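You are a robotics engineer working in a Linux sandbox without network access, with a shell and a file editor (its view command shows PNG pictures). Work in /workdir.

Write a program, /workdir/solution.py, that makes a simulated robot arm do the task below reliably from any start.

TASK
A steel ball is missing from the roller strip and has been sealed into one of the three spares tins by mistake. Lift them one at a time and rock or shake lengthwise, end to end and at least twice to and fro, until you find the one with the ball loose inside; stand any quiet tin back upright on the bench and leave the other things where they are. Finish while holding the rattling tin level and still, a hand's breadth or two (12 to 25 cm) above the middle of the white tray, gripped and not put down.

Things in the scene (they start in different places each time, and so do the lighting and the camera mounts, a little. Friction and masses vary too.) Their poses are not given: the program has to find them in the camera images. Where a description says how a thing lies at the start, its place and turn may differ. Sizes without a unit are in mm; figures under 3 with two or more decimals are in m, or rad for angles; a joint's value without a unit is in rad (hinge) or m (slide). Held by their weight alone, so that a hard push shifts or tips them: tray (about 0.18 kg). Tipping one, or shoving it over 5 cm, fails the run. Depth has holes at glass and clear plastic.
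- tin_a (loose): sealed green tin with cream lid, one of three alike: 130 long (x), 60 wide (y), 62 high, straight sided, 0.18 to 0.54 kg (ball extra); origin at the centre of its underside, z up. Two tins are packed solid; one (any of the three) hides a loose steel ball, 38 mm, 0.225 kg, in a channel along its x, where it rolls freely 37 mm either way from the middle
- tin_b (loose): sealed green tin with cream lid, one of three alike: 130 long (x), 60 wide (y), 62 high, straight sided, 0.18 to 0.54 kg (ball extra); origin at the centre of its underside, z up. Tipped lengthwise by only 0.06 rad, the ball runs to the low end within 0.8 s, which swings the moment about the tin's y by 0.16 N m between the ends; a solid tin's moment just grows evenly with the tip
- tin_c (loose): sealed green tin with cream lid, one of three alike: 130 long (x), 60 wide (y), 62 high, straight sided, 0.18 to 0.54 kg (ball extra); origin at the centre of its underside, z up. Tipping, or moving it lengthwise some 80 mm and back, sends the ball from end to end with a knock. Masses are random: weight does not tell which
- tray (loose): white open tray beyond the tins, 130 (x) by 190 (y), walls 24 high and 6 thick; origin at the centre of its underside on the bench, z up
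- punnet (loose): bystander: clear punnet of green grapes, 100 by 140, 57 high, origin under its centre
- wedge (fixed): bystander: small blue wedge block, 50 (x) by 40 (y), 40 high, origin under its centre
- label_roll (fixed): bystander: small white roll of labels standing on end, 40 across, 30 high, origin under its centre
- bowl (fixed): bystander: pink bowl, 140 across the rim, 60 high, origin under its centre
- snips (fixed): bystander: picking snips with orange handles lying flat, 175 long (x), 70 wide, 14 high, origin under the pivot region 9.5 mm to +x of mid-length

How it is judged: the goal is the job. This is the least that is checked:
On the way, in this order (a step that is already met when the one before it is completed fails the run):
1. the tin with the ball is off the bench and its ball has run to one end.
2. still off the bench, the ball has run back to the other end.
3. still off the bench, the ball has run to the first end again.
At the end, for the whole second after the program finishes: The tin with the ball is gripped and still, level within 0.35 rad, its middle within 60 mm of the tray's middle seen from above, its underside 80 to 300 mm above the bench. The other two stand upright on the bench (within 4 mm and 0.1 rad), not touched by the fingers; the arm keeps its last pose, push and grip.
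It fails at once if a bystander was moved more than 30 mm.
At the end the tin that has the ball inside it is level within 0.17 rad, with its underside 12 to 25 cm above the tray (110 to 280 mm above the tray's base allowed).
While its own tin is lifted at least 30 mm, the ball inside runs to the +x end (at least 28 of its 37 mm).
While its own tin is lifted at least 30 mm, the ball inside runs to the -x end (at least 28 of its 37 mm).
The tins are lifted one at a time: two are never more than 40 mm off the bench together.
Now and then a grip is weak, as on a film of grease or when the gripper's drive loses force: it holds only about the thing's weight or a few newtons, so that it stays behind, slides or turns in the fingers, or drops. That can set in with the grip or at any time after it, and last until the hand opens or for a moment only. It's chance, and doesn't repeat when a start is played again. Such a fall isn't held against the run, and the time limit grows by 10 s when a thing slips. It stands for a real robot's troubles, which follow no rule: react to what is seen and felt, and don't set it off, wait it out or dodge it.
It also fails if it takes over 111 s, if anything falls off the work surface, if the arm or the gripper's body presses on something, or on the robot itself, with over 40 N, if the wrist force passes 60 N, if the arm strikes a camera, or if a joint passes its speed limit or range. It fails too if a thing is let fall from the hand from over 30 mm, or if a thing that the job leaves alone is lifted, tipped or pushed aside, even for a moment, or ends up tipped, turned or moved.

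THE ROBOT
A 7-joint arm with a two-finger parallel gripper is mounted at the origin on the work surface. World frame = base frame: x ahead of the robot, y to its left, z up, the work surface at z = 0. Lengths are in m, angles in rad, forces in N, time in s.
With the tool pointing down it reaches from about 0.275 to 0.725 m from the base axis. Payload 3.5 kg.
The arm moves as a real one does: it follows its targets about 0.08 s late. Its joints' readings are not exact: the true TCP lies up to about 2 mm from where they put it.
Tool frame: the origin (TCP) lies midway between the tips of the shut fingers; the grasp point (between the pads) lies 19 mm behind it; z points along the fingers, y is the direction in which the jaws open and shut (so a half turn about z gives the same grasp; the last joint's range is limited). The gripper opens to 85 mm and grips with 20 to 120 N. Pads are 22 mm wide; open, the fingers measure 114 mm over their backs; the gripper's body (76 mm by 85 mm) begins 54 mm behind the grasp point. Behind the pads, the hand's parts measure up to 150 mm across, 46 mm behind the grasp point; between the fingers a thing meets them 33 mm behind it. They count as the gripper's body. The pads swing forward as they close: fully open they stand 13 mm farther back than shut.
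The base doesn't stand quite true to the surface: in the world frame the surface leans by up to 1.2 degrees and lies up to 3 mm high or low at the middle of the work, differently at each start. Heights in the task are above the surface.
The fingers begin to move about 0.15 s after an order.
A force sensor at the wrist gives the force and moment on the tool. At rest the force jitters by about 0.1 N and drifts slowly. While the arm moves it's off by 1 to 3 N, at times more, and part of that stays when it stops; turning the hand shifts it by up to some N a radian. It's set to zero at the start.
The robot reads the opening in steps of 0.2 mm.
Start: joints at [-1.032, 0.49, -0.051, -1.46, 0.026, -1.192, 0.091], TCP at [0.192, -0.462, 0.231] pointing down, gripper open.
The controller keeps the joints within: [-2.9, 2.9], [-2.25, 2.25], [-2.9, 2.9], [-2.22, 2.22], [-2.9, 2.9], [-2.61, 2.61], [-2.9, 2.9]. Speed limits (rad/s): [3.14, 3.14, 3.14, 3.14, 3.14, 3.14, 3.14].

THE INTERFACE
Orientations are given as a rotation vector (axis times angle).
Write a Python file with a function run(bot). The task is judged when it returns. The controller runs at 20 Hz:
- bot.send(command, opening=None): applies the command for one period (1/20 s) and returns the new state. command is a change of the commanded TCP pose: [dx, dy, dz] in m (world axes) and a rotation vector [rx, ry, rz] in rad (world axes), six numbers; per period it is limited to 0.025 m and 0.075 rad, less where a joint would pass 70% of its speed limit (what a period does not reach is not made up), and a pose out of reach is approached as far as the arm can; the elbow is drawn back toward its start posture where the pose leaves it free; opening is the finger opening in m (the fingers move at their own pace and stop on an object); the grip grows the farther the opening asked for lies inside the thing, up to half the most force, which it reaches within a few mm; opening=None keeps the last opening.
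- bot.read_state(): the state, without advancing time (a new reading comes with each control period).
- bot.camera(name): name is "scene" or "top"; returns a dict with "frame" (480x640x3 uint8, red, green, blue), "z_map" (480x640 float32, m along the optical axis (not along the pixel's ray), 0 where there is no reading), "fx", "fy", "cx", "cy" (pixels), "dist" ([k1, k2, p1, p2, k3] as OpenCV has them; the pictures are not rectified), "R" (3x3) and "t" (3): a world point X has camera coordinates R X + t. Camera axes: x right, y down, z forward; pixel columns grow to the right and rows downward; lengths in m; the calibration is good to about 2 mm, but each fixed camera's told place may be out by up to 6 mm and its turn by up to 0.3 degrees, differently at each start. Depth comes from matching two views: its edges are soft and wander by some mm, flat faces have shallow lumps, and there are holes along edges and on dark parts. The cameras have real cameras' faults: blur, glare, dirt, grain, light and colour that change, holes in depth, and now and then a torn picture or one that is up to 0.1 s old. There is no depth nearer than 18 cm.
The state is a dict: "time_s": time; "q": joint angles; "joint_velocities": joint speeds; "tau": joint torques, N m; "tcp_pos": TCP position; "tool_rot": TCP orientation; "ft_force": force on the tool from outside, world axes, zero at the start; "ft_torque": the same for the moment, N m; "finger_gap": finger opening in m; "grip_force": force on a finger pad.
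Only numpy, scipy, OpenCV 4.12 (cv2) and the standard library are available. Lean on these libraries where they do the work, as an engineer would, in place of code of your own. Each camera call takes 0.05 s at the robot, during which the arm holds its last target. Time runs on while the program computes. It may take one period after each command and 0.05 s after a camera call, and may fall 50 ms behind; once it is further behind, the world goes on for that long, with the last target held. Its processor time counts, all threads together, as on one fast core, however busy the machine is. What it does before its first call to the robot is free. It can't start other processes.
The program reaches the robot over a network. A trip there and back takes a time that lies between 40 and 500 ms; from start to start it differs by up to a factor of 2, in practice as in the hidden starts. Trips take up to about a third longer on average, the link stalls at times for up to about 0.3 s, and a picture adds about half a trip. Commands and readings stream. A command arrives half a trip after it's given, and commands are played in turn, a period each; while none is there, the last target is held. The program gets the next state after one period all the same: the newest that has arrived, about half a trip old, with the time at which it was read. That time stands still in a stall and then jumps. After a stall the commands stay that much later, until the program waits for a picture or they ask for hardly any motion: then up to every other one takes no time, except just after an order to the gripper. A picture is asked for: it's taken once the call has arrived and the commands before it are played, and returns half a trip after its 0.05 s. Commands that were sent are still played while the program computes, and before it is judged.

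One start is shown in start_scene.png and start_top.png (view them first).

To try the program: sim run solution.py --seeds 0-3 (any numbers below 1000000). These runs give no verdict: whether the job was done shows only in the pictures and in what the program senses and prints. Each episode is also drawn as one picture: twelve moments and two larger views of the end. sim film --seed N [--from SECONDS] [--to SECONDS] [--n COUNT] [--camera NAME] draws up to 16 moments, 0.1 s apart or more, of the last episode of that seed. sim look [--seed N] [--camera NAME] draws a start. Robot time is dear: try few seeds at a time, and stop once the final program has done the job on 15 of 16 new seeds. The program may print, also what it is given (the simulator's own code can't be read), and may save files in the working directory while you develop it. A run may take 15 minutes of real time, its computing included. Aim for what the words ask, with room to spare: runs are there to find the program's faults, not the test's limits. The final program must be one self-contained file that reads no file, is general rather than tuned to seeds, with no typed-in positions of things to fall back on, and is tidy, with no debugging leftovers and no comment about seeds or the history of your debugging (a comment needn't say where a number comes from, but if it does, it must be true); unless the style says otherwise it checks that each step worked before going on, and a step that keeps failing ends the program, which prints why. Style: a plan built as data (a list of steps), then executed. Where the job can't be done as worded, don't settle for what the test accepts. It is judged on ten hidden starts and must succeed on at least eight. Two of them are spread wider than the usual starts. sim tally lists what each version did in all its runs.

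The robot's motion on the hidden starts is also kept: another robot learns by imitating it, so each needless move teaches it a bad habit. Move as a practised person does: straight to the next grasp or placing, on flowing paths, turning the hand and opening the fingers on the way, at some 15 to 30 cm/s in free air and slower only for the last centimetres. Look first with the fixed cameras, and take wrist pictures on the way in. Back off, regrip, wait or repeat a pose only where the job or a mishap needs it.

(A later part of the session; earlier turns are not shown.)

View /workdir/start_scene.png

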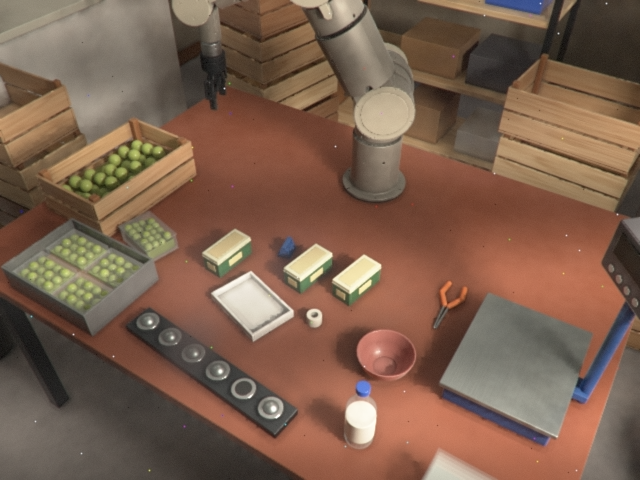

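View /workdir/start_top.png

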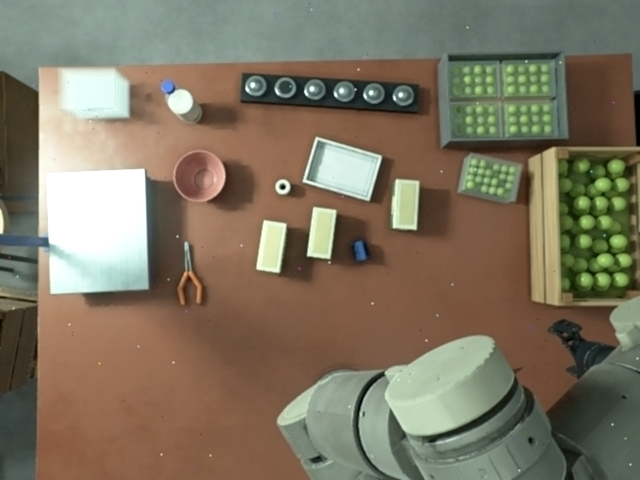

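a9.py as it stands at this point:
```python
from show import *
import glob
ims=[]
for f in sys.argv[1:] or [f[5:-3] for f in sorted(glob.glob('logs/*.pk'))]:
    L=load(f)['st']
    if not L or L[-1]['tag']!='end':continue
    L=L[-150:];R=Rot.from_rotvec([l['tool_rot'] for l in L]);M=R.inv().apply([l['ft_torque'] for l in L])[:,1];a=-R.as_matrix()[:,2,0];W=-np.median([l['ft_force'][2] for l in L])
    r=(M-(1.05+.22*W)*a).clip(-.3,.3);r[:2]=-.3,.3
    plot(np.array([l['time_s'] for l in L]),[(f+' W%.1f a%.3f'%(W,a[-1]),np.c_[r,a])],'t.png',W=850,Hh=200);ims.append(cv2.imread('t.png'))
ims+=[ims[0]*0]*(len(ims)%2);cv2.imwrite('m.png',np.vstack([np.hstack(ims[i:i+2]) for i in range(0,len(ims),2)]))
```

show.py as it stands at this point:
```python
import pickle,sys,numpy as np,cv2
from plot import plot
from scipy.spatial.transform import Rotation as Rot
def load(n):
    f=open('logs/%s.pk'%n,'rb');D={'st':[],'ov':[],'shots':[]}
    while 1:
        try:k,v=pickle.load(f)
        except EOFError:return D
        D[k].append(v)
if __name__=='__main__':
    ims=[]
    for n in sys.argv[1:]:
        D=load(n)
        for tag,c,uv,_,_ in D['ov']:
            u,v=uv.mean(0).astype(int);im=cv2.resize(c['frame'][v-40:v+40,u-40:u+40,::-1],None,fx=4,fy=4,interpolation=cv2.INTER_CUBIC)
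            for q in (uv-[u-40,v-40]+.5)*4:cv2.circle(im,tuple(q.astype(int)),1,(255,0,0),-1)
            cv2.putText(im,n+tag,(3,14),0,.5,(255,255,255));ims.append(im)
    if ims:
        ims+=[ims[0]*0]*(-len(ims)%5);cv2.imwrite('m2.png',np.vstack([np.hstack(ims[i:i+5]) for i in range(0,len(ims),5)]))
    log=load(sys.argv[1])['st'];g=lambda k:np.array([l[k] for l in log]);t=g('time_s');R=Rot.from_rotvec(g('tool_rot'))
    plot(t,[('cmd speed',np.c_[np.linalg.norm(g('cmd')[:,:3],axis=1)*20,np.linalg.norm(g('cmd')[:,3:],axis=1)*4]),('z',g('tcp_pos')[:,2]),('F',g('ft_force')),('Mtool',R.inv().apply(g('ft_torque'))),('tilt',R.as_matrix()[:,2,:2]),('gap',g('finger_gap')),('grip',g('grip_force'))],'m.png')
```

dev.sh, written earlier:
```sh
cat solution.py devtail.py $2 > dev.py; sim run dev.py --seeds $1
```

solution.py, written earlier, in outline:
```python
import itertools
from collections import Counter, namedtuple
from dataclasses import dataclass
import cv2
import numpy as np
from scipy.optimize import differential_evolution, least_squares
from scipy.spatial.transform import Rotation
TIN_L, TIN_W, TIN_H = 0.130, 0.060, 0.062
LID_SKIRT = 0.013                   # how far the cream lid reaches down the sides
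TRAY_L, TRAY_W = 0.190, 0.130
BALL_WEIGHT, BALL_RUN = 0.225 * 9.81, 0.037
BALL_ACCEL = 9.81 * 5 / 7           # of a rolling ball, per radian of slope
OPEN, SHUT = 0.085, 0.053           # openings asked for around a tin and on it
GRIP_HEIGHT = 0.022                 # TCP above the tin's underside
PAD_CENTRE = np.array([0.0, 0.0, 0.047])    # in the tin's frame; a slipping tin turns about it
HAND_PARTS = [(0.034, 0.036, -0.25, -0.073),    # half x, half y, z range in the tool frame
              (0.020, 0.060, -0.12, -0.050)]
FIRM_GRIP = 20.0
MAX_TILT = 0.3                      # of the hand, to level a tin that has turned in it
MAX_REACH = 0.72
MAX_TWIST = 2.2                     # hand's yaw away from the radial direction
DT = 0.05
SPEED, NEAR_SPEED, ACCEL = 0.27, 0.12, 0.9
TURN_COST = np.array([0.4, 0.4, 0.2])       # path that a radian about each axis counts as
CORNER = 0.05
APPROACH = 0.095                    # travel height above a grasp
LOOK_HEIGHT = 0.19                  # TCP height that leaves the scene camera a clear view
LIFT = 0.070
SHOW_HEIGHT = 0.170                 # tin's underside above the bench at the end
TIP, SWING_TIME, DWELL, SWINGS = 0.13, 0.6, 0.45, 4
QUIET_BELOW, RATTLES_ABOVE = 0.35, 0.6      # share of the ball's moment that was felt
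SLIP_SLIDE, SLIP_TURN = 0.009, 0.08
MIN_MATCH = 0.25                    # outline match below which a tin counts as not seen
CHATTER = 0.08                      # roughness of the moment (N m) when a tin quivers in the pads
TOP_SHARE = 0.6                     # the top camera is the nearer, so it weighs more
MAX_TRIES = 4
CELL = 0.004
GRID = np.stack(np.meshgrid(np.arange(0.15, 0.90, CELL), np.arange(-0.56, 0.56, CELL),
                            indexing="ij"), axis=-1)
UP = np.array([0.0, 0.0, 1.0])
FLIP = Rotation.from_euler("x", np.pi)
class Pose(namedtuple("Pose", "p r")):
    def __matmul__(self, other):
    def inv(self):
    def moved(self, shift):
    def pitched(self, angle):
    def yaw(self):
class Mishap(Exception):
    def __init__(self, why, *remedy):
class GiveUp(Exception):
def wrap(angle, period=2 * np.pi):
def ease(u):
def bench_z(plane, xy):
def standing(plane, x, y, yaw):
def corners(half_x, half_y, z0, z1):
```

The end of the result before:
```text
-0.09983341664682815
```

```bash
cd /workdir; cat > injA.py <<'E'

_g=ROUTINE[1][0];_seen=[]
def grip(job,tin):
    if tin in _seen:return _g(job,tin)
    _seen.append(tin);k=len(_seen);nom=job.arm.target
    p,dz=[(.25,.008),(-.2,.012),(.0,.016)][k-1]
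    job.arm.move(nom.moved(dz*UP).pitched(p));job.arm.stay(.3);_g(job,tin);tin.hold=nom.inv()@tin.pose;print('INJECT',p,dz)
ROUTINE[1]=(grip,ROUTINE[1][1])
E
cat > injB.py <<'E'

_s=_Bot.send;_n=Counter()
def _send(s,c,o=None):
    _n[_tag[0]]+=1
    for tag,at in WHEN:
        if _tag[0]==tag and at<=_n[tag]<at+7:o=.0612
        if _tag[0]==tag and _n[tag]==at+7:o=SHUT;print('INJECT',tag)
    return _s(s,c,o)
_Bot.send=_send
WHEN=[('rock',40),('present',30)]
E
sh dev.sh 3-4 injA.py | grep -v -E "drawn|tins \["; sh dev.sh 6-7 injB.py | grep -v -E "tins \["
```

```text
seed 3: ran (66.52 s, 0.48 s of it while the program computed)
  peaks (forces smoothed over 0.04 s; joint_speed as a share of its limit): {'wrist_N': 29.57, 'joint_speed': 0.37}
  printed:
    log 22102
    INJECT 0.25 0.008
       fit [ 2.1 -3.  -9.9] [0.    0.295 0.   ] 0.65
    rock: felt 0.13 of a ball's moment
    rock: the tin slipped while it was rocked
       fit [ 7.1 -4.2  0. ] [0.    0.    0.012] 0.68
       fit [ 0.9 -2.   2.8] [0.    0.037 0.   ] 0.68
    rock: felt 0.13 of a ball's moment
    INJECT -0.2 0.012
       fit [ -0.8  -3.6 -13.2] [ 0.    -0.188  0.   ] 0.7
    rock: felt 0.10 of a ball's moment
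    rock: the tin slipped while it was rocked
       fit [-5.3 -3.3  0. ] [ 0.     0.    -0.004] 0.63
       fit [ 2.9 -4.8 -1.7] [0.    0.008 0.   ] 0.69
    rock: felt 0.11 of a ball's moment
    INJECT 0.0 0.016
       fit [  0.5  -2.6 -19.4] [ 0.    -0.046  0.   ] 0.79
    rock: felt 0.96 of a ball's moment
    rock: the tin slipped while it was rocked
       fit [ 2.  -2.2  0. ] [ 0.     0.    -0.021] 0.74
       fit [ 2.  -1.  -0.2] [ 0.    -0.034  0.   ] 0.78
    rock: felt 0.94 of a ball's moment
       fit [-0.5 -2.3  2.6] [0.    0.052 0.   ] 0.46
    Done: the rattling tin is held above the tray.
    still mm [0.5 0.1 0. ] Mstd [0.01 0.01 0.  ] gap 0.0593
    reach@0.0 grip@4.9 lift@5.4 rock@6.0 set_down@10.9 release@12.8 look_down@13.2 reach@13.6 grip@14.8 lift@15.3 rock@16.0 set_down@20.9 release@22.1 reach@22.4 grip@25.8 lift@26.3 rock@27.2 set_down@32.1 release@34.1 look_down@34.5 reach@34.9 grip@35.8 lift@36.3 rock@37.0 set_down@41.9 release@43.2 reach@43.6 grip@46.1 lift@46.6 rock@47.2 set_down@52.1 release@54.0 look_down@54.4 reach@54.8 grip@55.1 lift@55.6 rock@56.3 present@61.2 hold_still@63.1 steady@63.1
    end [ 0.702 -0.023  0.196] [-0.06  0.97  0.34 -0.62 -0.28 -1.58 -0.22]
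seed 4: ran (51.64 s, 0.32 s of it while the program computed)
  peaks (forces smoothed over 0.04 s; joint_speed as a share of its limit): {'wrist_N': 23.4, 'joint_speed': 0.55}
  printed:
    log 22101
    INJECT 0.25 0.008
       fit [ -3.2  -0.5 -13.3] [ 0.    -0.256  0.   ] 0.6
    rock: felt 0.16 of a ball's moment
    rock: the tin slipped while it was rocked
       fit [-7.7  0.6  0. ] [0.    0.    0.018] 0.6
       fit [-0.4  0.6 -0.6] [0.    0.021 0.   ] 0.59
    rock: felt 0.13 of a ball's moment
    INJECT -0.2 0.012
       fit [  1.3  -1.6 -10.4] [0.    0.176 0.   ] 0.64
    rock: felt 0.15 of a ball's moment
    rock: the tin slipped while it was rocked
       fit [ 3.7 -1.6  0. ] [ 0.     0.    -0.004] 0.64
       fit [-1.7  0.9 -1.4] [0.   0.01 0.  ] 0.62
    rock: felt 0.92 of a ball's moment
       fit [ 1.8  0.5 -3.1] [0.    0.037 0.   ] 0.4
       fit [ 1.8  0.8 -2.5] [0.   0.06 0.  ] 0.42
       fit [ 1.3  0.3 -1.7] [0.    0.047 0.   ] 0.41
       fit [ 0.5  0.9 -2.2] [0.    0.044 0.   ] 0.41
    Stopped: the tin does not come to rest
    still mm [3.4 1.5 3.5] Mstd [0.13 0.17 0.01] gap 0.0593
    reach@0.0 grip@4.3 lift@5.0 rock@5.7 set_down@10.6 release@12.5 look_down@12.8 reach@13.2 grip@14.3 lift@14.8 rock@15.5 set_down@20.4 release@21.6 reach@21.9 grip@25.0 lift@25.5 rock@26.4 set_down@31.3 release@32.9 look_down@33.2 reach@33.6 grip@34.5 lift@35.0 rock@35.7 present@40.7 hold_still@42.1 steady@42.1 steady@43.9 steady@45.7 steady@47.5
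    end [ 0.639 -0.04   0.192] [-0.05  0.79  0.16 -1.01 -0.12 -1.35  0.23]
2 run
seed 6: stopped at 21.43 s: the force at the wrist passed 60 N (21.43 s, 0.85 s of it while the program computed)
  peaks (forces smoothed over 0.04 s; joint_speed as a share of its limit): {'wrist_N': 65.45, 'joint_speed': 0.46}
  printed:
    log 24297
    INJECT rock
    rock: the grip has gone weak
    steady: the tin has left the fingers
       fit [ 0.8  9.9 -7.4] [ 0.029  0.036 -0.152] 0.77
       fit [0. 0. 0.] [0. 0. 0.] 0.78
       fit [0. 0. 0.] [0. 0. 0.] 0.78
       fit [-0.1 -5.   0. ] [ 0.     0.    -0.035] 0.78
       fit [ 0.7  0.6 -1.4] [ 0.    -0.001  0.   ] 0.66
    rock: felt 0.85 of a ball's moment
    INJECT present
    present: the grip has gone weak
    steady: the tin has left the fingers
       fit [ 3.5 14.3 -9.7] [-0.157  0.047 -0.116] 0.44
       fit [ 0.7  1.4 -1.1] [-0.008 -0.038 -0.058] 0.46
       fit [-0.   0.2 -0.1] [ 0.004 -0.005  0.002] 0.46
       fit [-0.4  0.3  0. ] [0.    0.    0.022] 0.37
seed 7: ran (22.14 s, 0.54 s of it while the program computed)
  peaks (forces smoothed over 0.04 s; joint_speed as a share of its limit): {'wrist_N': 15.61, 'joint_speed': 0.37}
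  printed:
    log 24298
    INJECT rock
    rock: the grip has gone weak
    steady: the tin has left the fingers
       fit [  5.2 -16.9   1.5] [-0.196  0.005 -0.094] 0.71
       fit [-0.3  0.8 -0.5] [ 0.012 -0.007 -0.02 ] 0.69
       fit [-0.3  0.   0.1] [-0.008  0.011  0.023] 0.7
       fit [-3.6 12.   0. ] [ 0.     0.    -0.011] 0.69
       fit [ 1.1 -0.5  3.8] [ 0.    -0.003  0.   ] 0.61
    rock: felt 0.99 of a ball's moment
       fit [0.6 1.8 5.2] [ 0.    -0.207  0.   ] -0.02
       fit [0.8 4.3 8. ] [0.    0.111 0.   ] -0.01
       fit [0.9 4.8 8. ] [0.    0.049 0.   ] -0.01
       fit [3.  3.9 7.8] [0.    0.071 0.   ] -0.01
    Stopped: the tin in the hand cannot be made out
    still mm [0.5 0.2 0.9] Mstd [0.01 0.   0.  ] gap 0.0612
    reach@0.0 grip@3.1 lift@3.7 rock@4.4 steady@6.7 find_again@7.3 reach@8.6 grip@10.0 lift@10.6 rock@11.3 present@16.3 hold_still@17.9 steady@17.9
    end [ 0.65  -0.124  0.192] [-0.16  0.87  0.15 -0.86 -0.12 -1.42  1.32]
seed 6 drawn, picture: /workdir/pics/film_44_6.png
seed 7 drawn, picture: /workdir/pics/film_44_7.png
2 run
```

```bash
cd /workdir; python3 a9.py 22101; cp m.png m3.png; python3 show.py 24297 24298
```

View /workdir/m3.png

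View /workdir/m2.png

View /workdir/pics/film_44_6.png

View /workdir/pics/film_44_7.png

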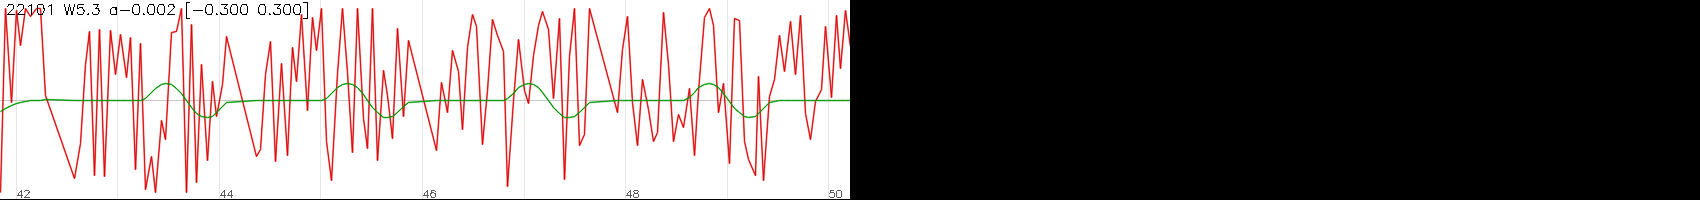

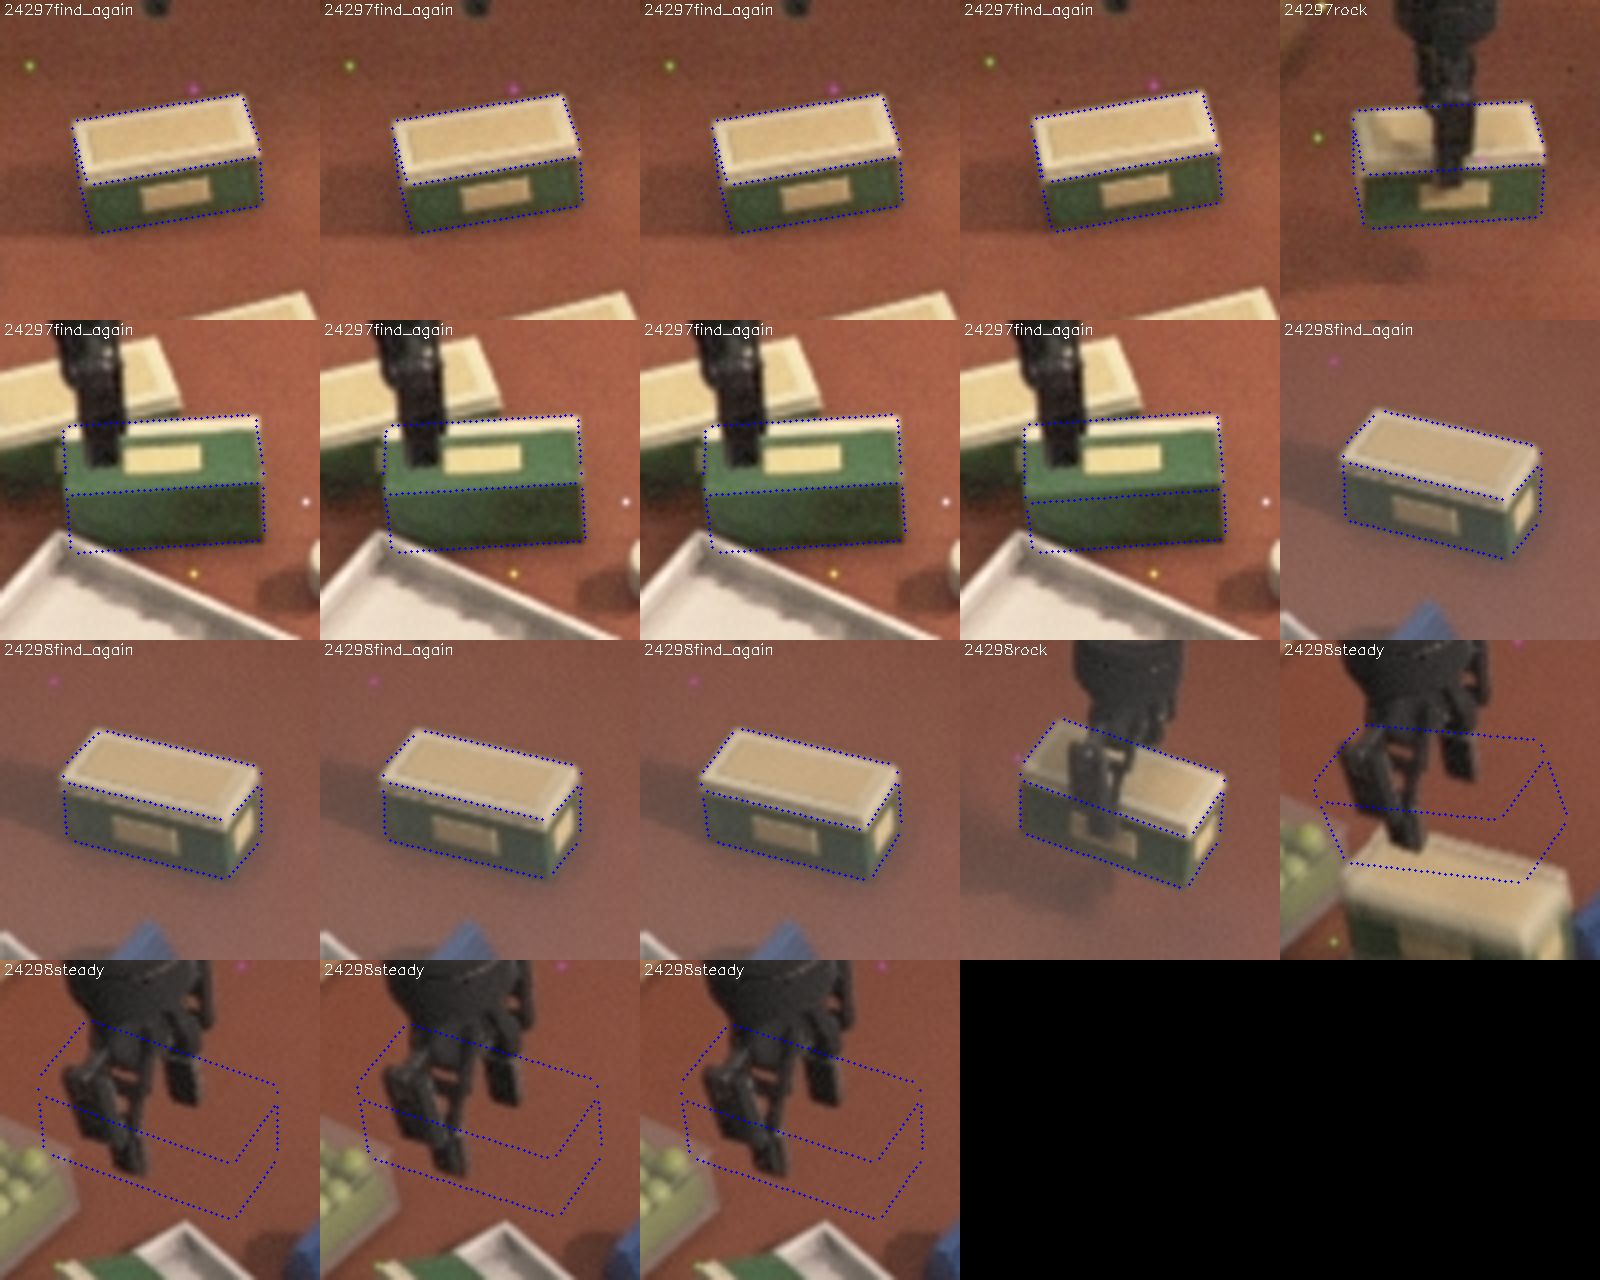

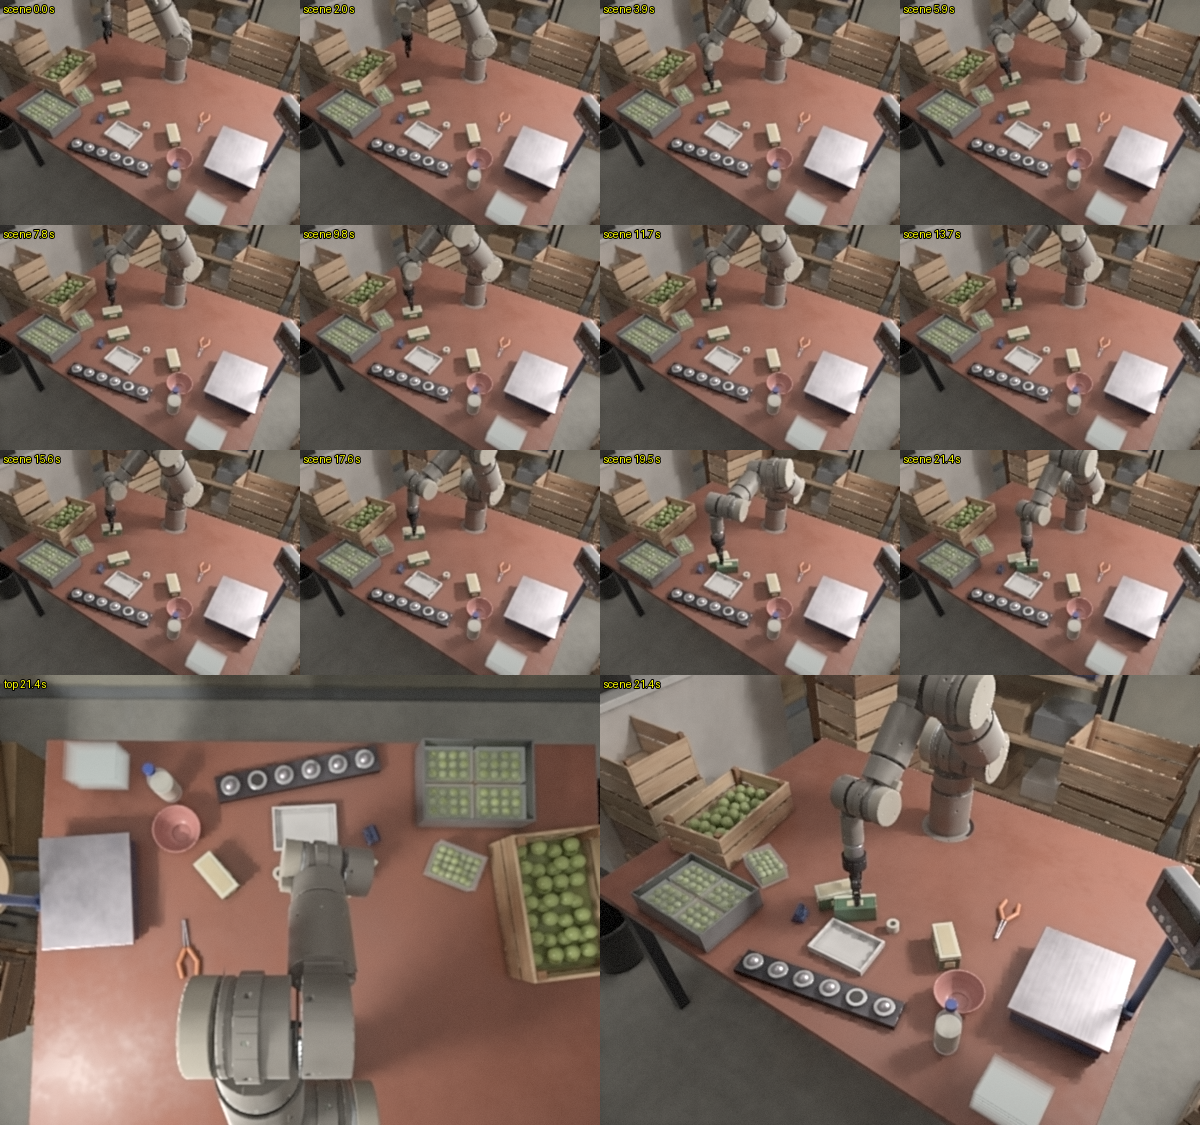

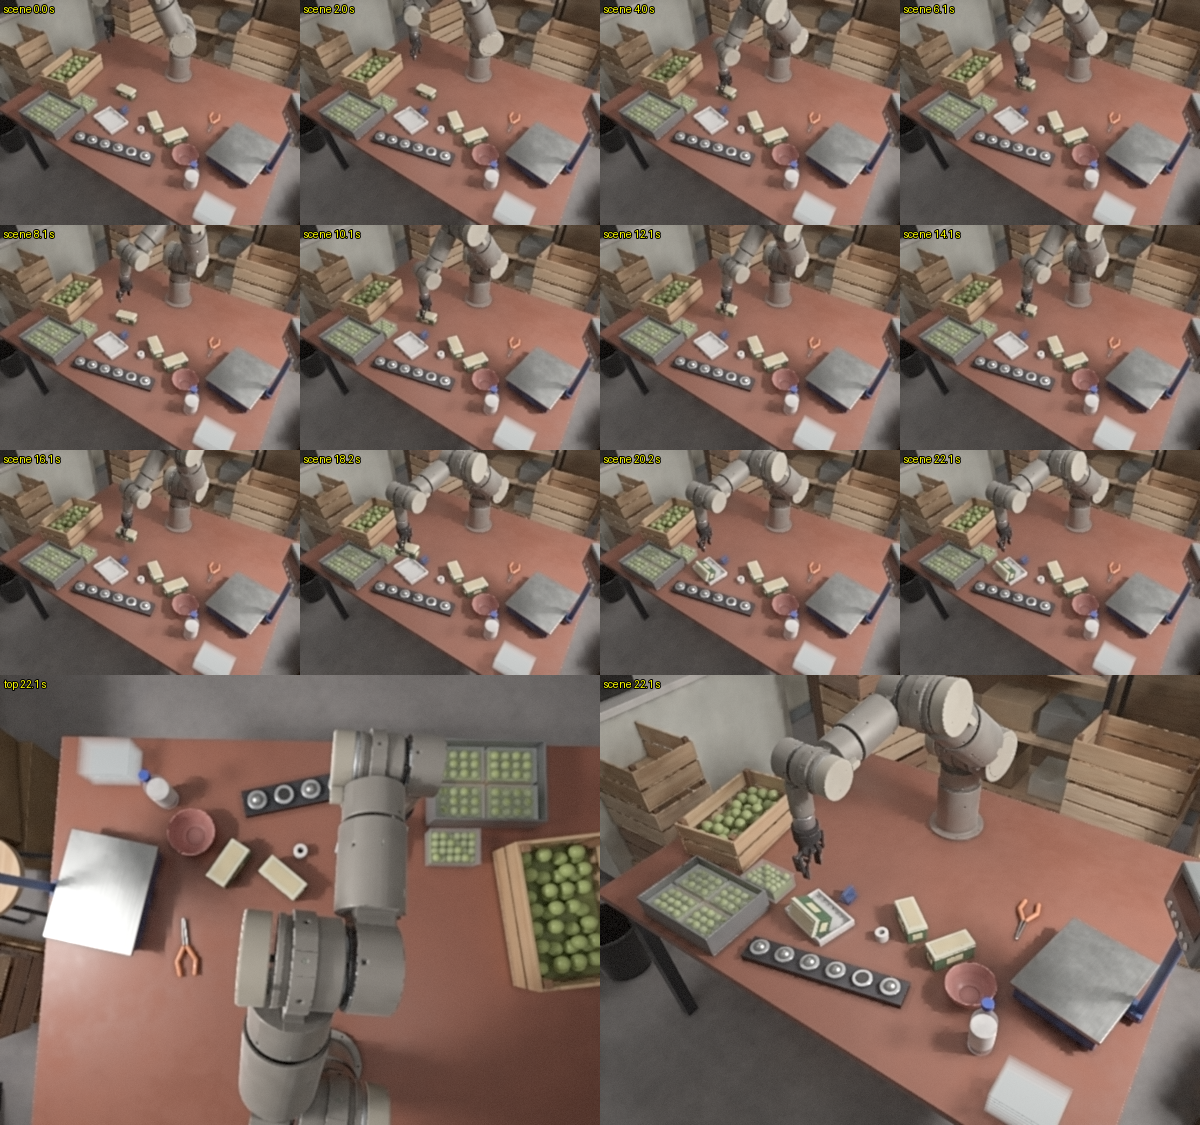

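```bash
cd /workdir; cat > a10.py <<'E'
from show import *
import solution as S,glob
for f in sys.argv[1:] or [f[5:-3] for f in sorted(glob.glob('logs/*.pk'))]:
    L=load(f)['st'];cur=[]
    for i,l in enumerate(L+[{'tag':''}]):
        if l['tag']=='grip':gz=l['tcp_pos'][2]
        if l['tag']=='rock':cur.append(l)
        elif cur:
            if len(cur)>90:
                b,sh=S.feel_ball(cur[9:]);t,a,M=S.readings(cur)
                if sh>.25:print(f,'share %.2f bal %.2f rough %.3f gripz %.4f W %.1f force %.1f gap %.4f'%(sh,b,np.median(abs(np.diff(M,2))),gz,-np.median([c['ft_force'][2] for c in cur]),cur[50]['grip_force'],cur[50]['finger_gap']),cur[50]['q'].round(1))
            cur=[]
E
python3 a10.py
```

```text
12402 share 1.03 bal 0.00 rough 0.158 gripz 0.0225 W 4.7 force 66.7 gap 0.0593 [ 0.7  0.7 -0.1 -1.6 -0.  -0.7  0.3]
12404 share 1.13 bal 0.03 rough 0.173 gripz 0.0240 W 5.2 force 87.0 gap 0.0593 [ 0.3  0.6 -0.2 -1.8  0.1 -0.6  0.3]
12407 share 1.02 bal -0.04 rough 0.169 gripz 0.0281 W 6.3 force 67.1 gap 0.0593 [ 1.1  0.6 -0.2 -1.8  0.  -0.7  1. ]
12409 share 0.87 bal -0.02 rough 0.052 gripz 0.0345 W 4.7 force 67.2 gap 0.0590 [-0.4  0.6 -0.1 -1.8  0.1 -0.7  0.1]
15578 share 0.98 bal -0.01 rough 0.105 gripz 0.0206 W 7.5 force 67.4 gap 0.0593 [-0.   0.6 -0.3 -1.8  0.1 -0.6  1.3]
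15582 share 0.88 bal -0.02 rough 0.108 gripz 0.0215 W 4.2 force 66.5 gap 0.0593 [ 0.2  0.7 -0.1 -1.6  0.  -0.7  0.4]
15584 share 0.91 bal 0.00 rough 0.064 gripz 0.0314 W 5.8 force 67.1 gap 0.0590 [-0.3  0.7 -0.2 -1.7 -0.  -0.7  1.1]
15586 share 1.03 bal -0.02 rough 0.125 gripz 0.0269 W 5.0 force 67.2 gap 0.0593 [ 0.8  0.7 -0.2 -1.6  0.  -0.8  1. ]
15915 share 0.99 bal -0.01 rough 0.039 gripz 0.0229 W 3.8 force 66.8 gap 0.0593 [ 0.1  0.8 -0.1 -1.5 -0.1 -0.8  1. ]
15918 share 1.19 bal 0.02 rough 0.183 gripz 0.0208 W 4.0 force 71.2 gap 0.0593 [ 0.4  0.6 -0.2 -1.9  0.1 -0.6  0. ]
16180 share 1.02 bal -0.05 rough 0.040 gripz 0.0343 W 5.5 force 68.3 gap 0.0588 [-0.3  0.7 -0.2 -1.5 -0.  -1.   2.1]
16550 share 1.17 bal -0.03 rough 0.174 gripz 0.0218 W 5.5 force 67.7 gap 0.0593 [ 0.4  1.   0.  -1.1 -0.2 -1.1  1.5]
22101 share 0.92 bal -0.01 rough 0.377 gripz 0.0240 W 5.5 force 67.7 gap 0.0593 [ 0.4  0.6 -0.2 -1.8  0.1 -0.6  0.3]
22102 share 0.96 bal 0.02 rough 0.070 gripz 0.0392 W 4.6 force 68.5 gap 0.0586 [ 0.7  0.7 -0.1 -1.6 -0.  -0.8  0.3]
22102 share 0.94 bal 0.02 rough 0.077 gripz 0.0227 W 4.7 force 66.4 gap 0.0593 [ 0.7  0.7 -0.1 -1.6  0.  -0.7  0.3]
24297 share 0.85 bal -0.01 rough 0.093 gripz 0.0334 W 4.8 force 68.0 gap 0.0590 [-0.4  0.6 -0.1 -1.8  0.1 -0.7  0.2]
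24298 share 0.99 bal -0.03 rough 0.116 gripz 0.0182 W 7.7 force 67.3 gap 0.0593 [-0.   0.6 -0.2 -1.9  0.1 -0.6  1.1]
8964 share 1.16 bal -0.06 rough 0.213 gripz 0.0239 W 5.3 force 67.4 gap 0.0593 [ 0.2  0.8 -0.1 -1.5 -0.  -0.8  0.9]
8965 share 0.89 bal 0.03 rough 0.454 gripz 0.0213 W 6.4 force 67.2 gap 0.0593 [ 0.7  0.7 -0.1 -1.5 -0.  -0.8  0.5]
8967 share 0.90 bal -0.02 rough 0.151 gripz 0.0210 W 4.6 force 66.6 gap 0.0593 [ 0.4  0.6 -0.2 -1.9  0.1 -0.6  0.7]
8969 share 1.15 bal 0.00 rough 0.179 gripz 0.0225 W 4.9 force 66.7 gap 0.0593 [ 0.7  0.7 -0.1 -1.6 -0.  -0.7  0.3]
8969 share 0.78 bal 0.05 rough 0.082 gripz 0.0229 W 4.6 force 70.5 gap 0.0593 [ 0.7  0.7 -0.1 -1.6 -0.  -0.7  0.3]
8969 share 0.93 bal 0.06 rough 0.115 gripz 0.0229 W 4.5 force 67.0 gap 0.0593 [ 0.7  0.7 -0.1 -1.6 -0.  -0.7  0.3]
8969 share 1.17 bal 0.08 rough 0.083 gripz 0.0230 W 4.5 force 67.0 gap 0.0593 [ 0.7  0.7 -0.1 -1.6 -0.  -0.7  0.3]
8969 share 0.50 bal 0.19 rough 0.044 gripz 0.0235 W 4.5 force 69.5 gap 0.0593 [ 0.7  0.7 -0.  -1.6 -0.  -0.7  0.3]
```

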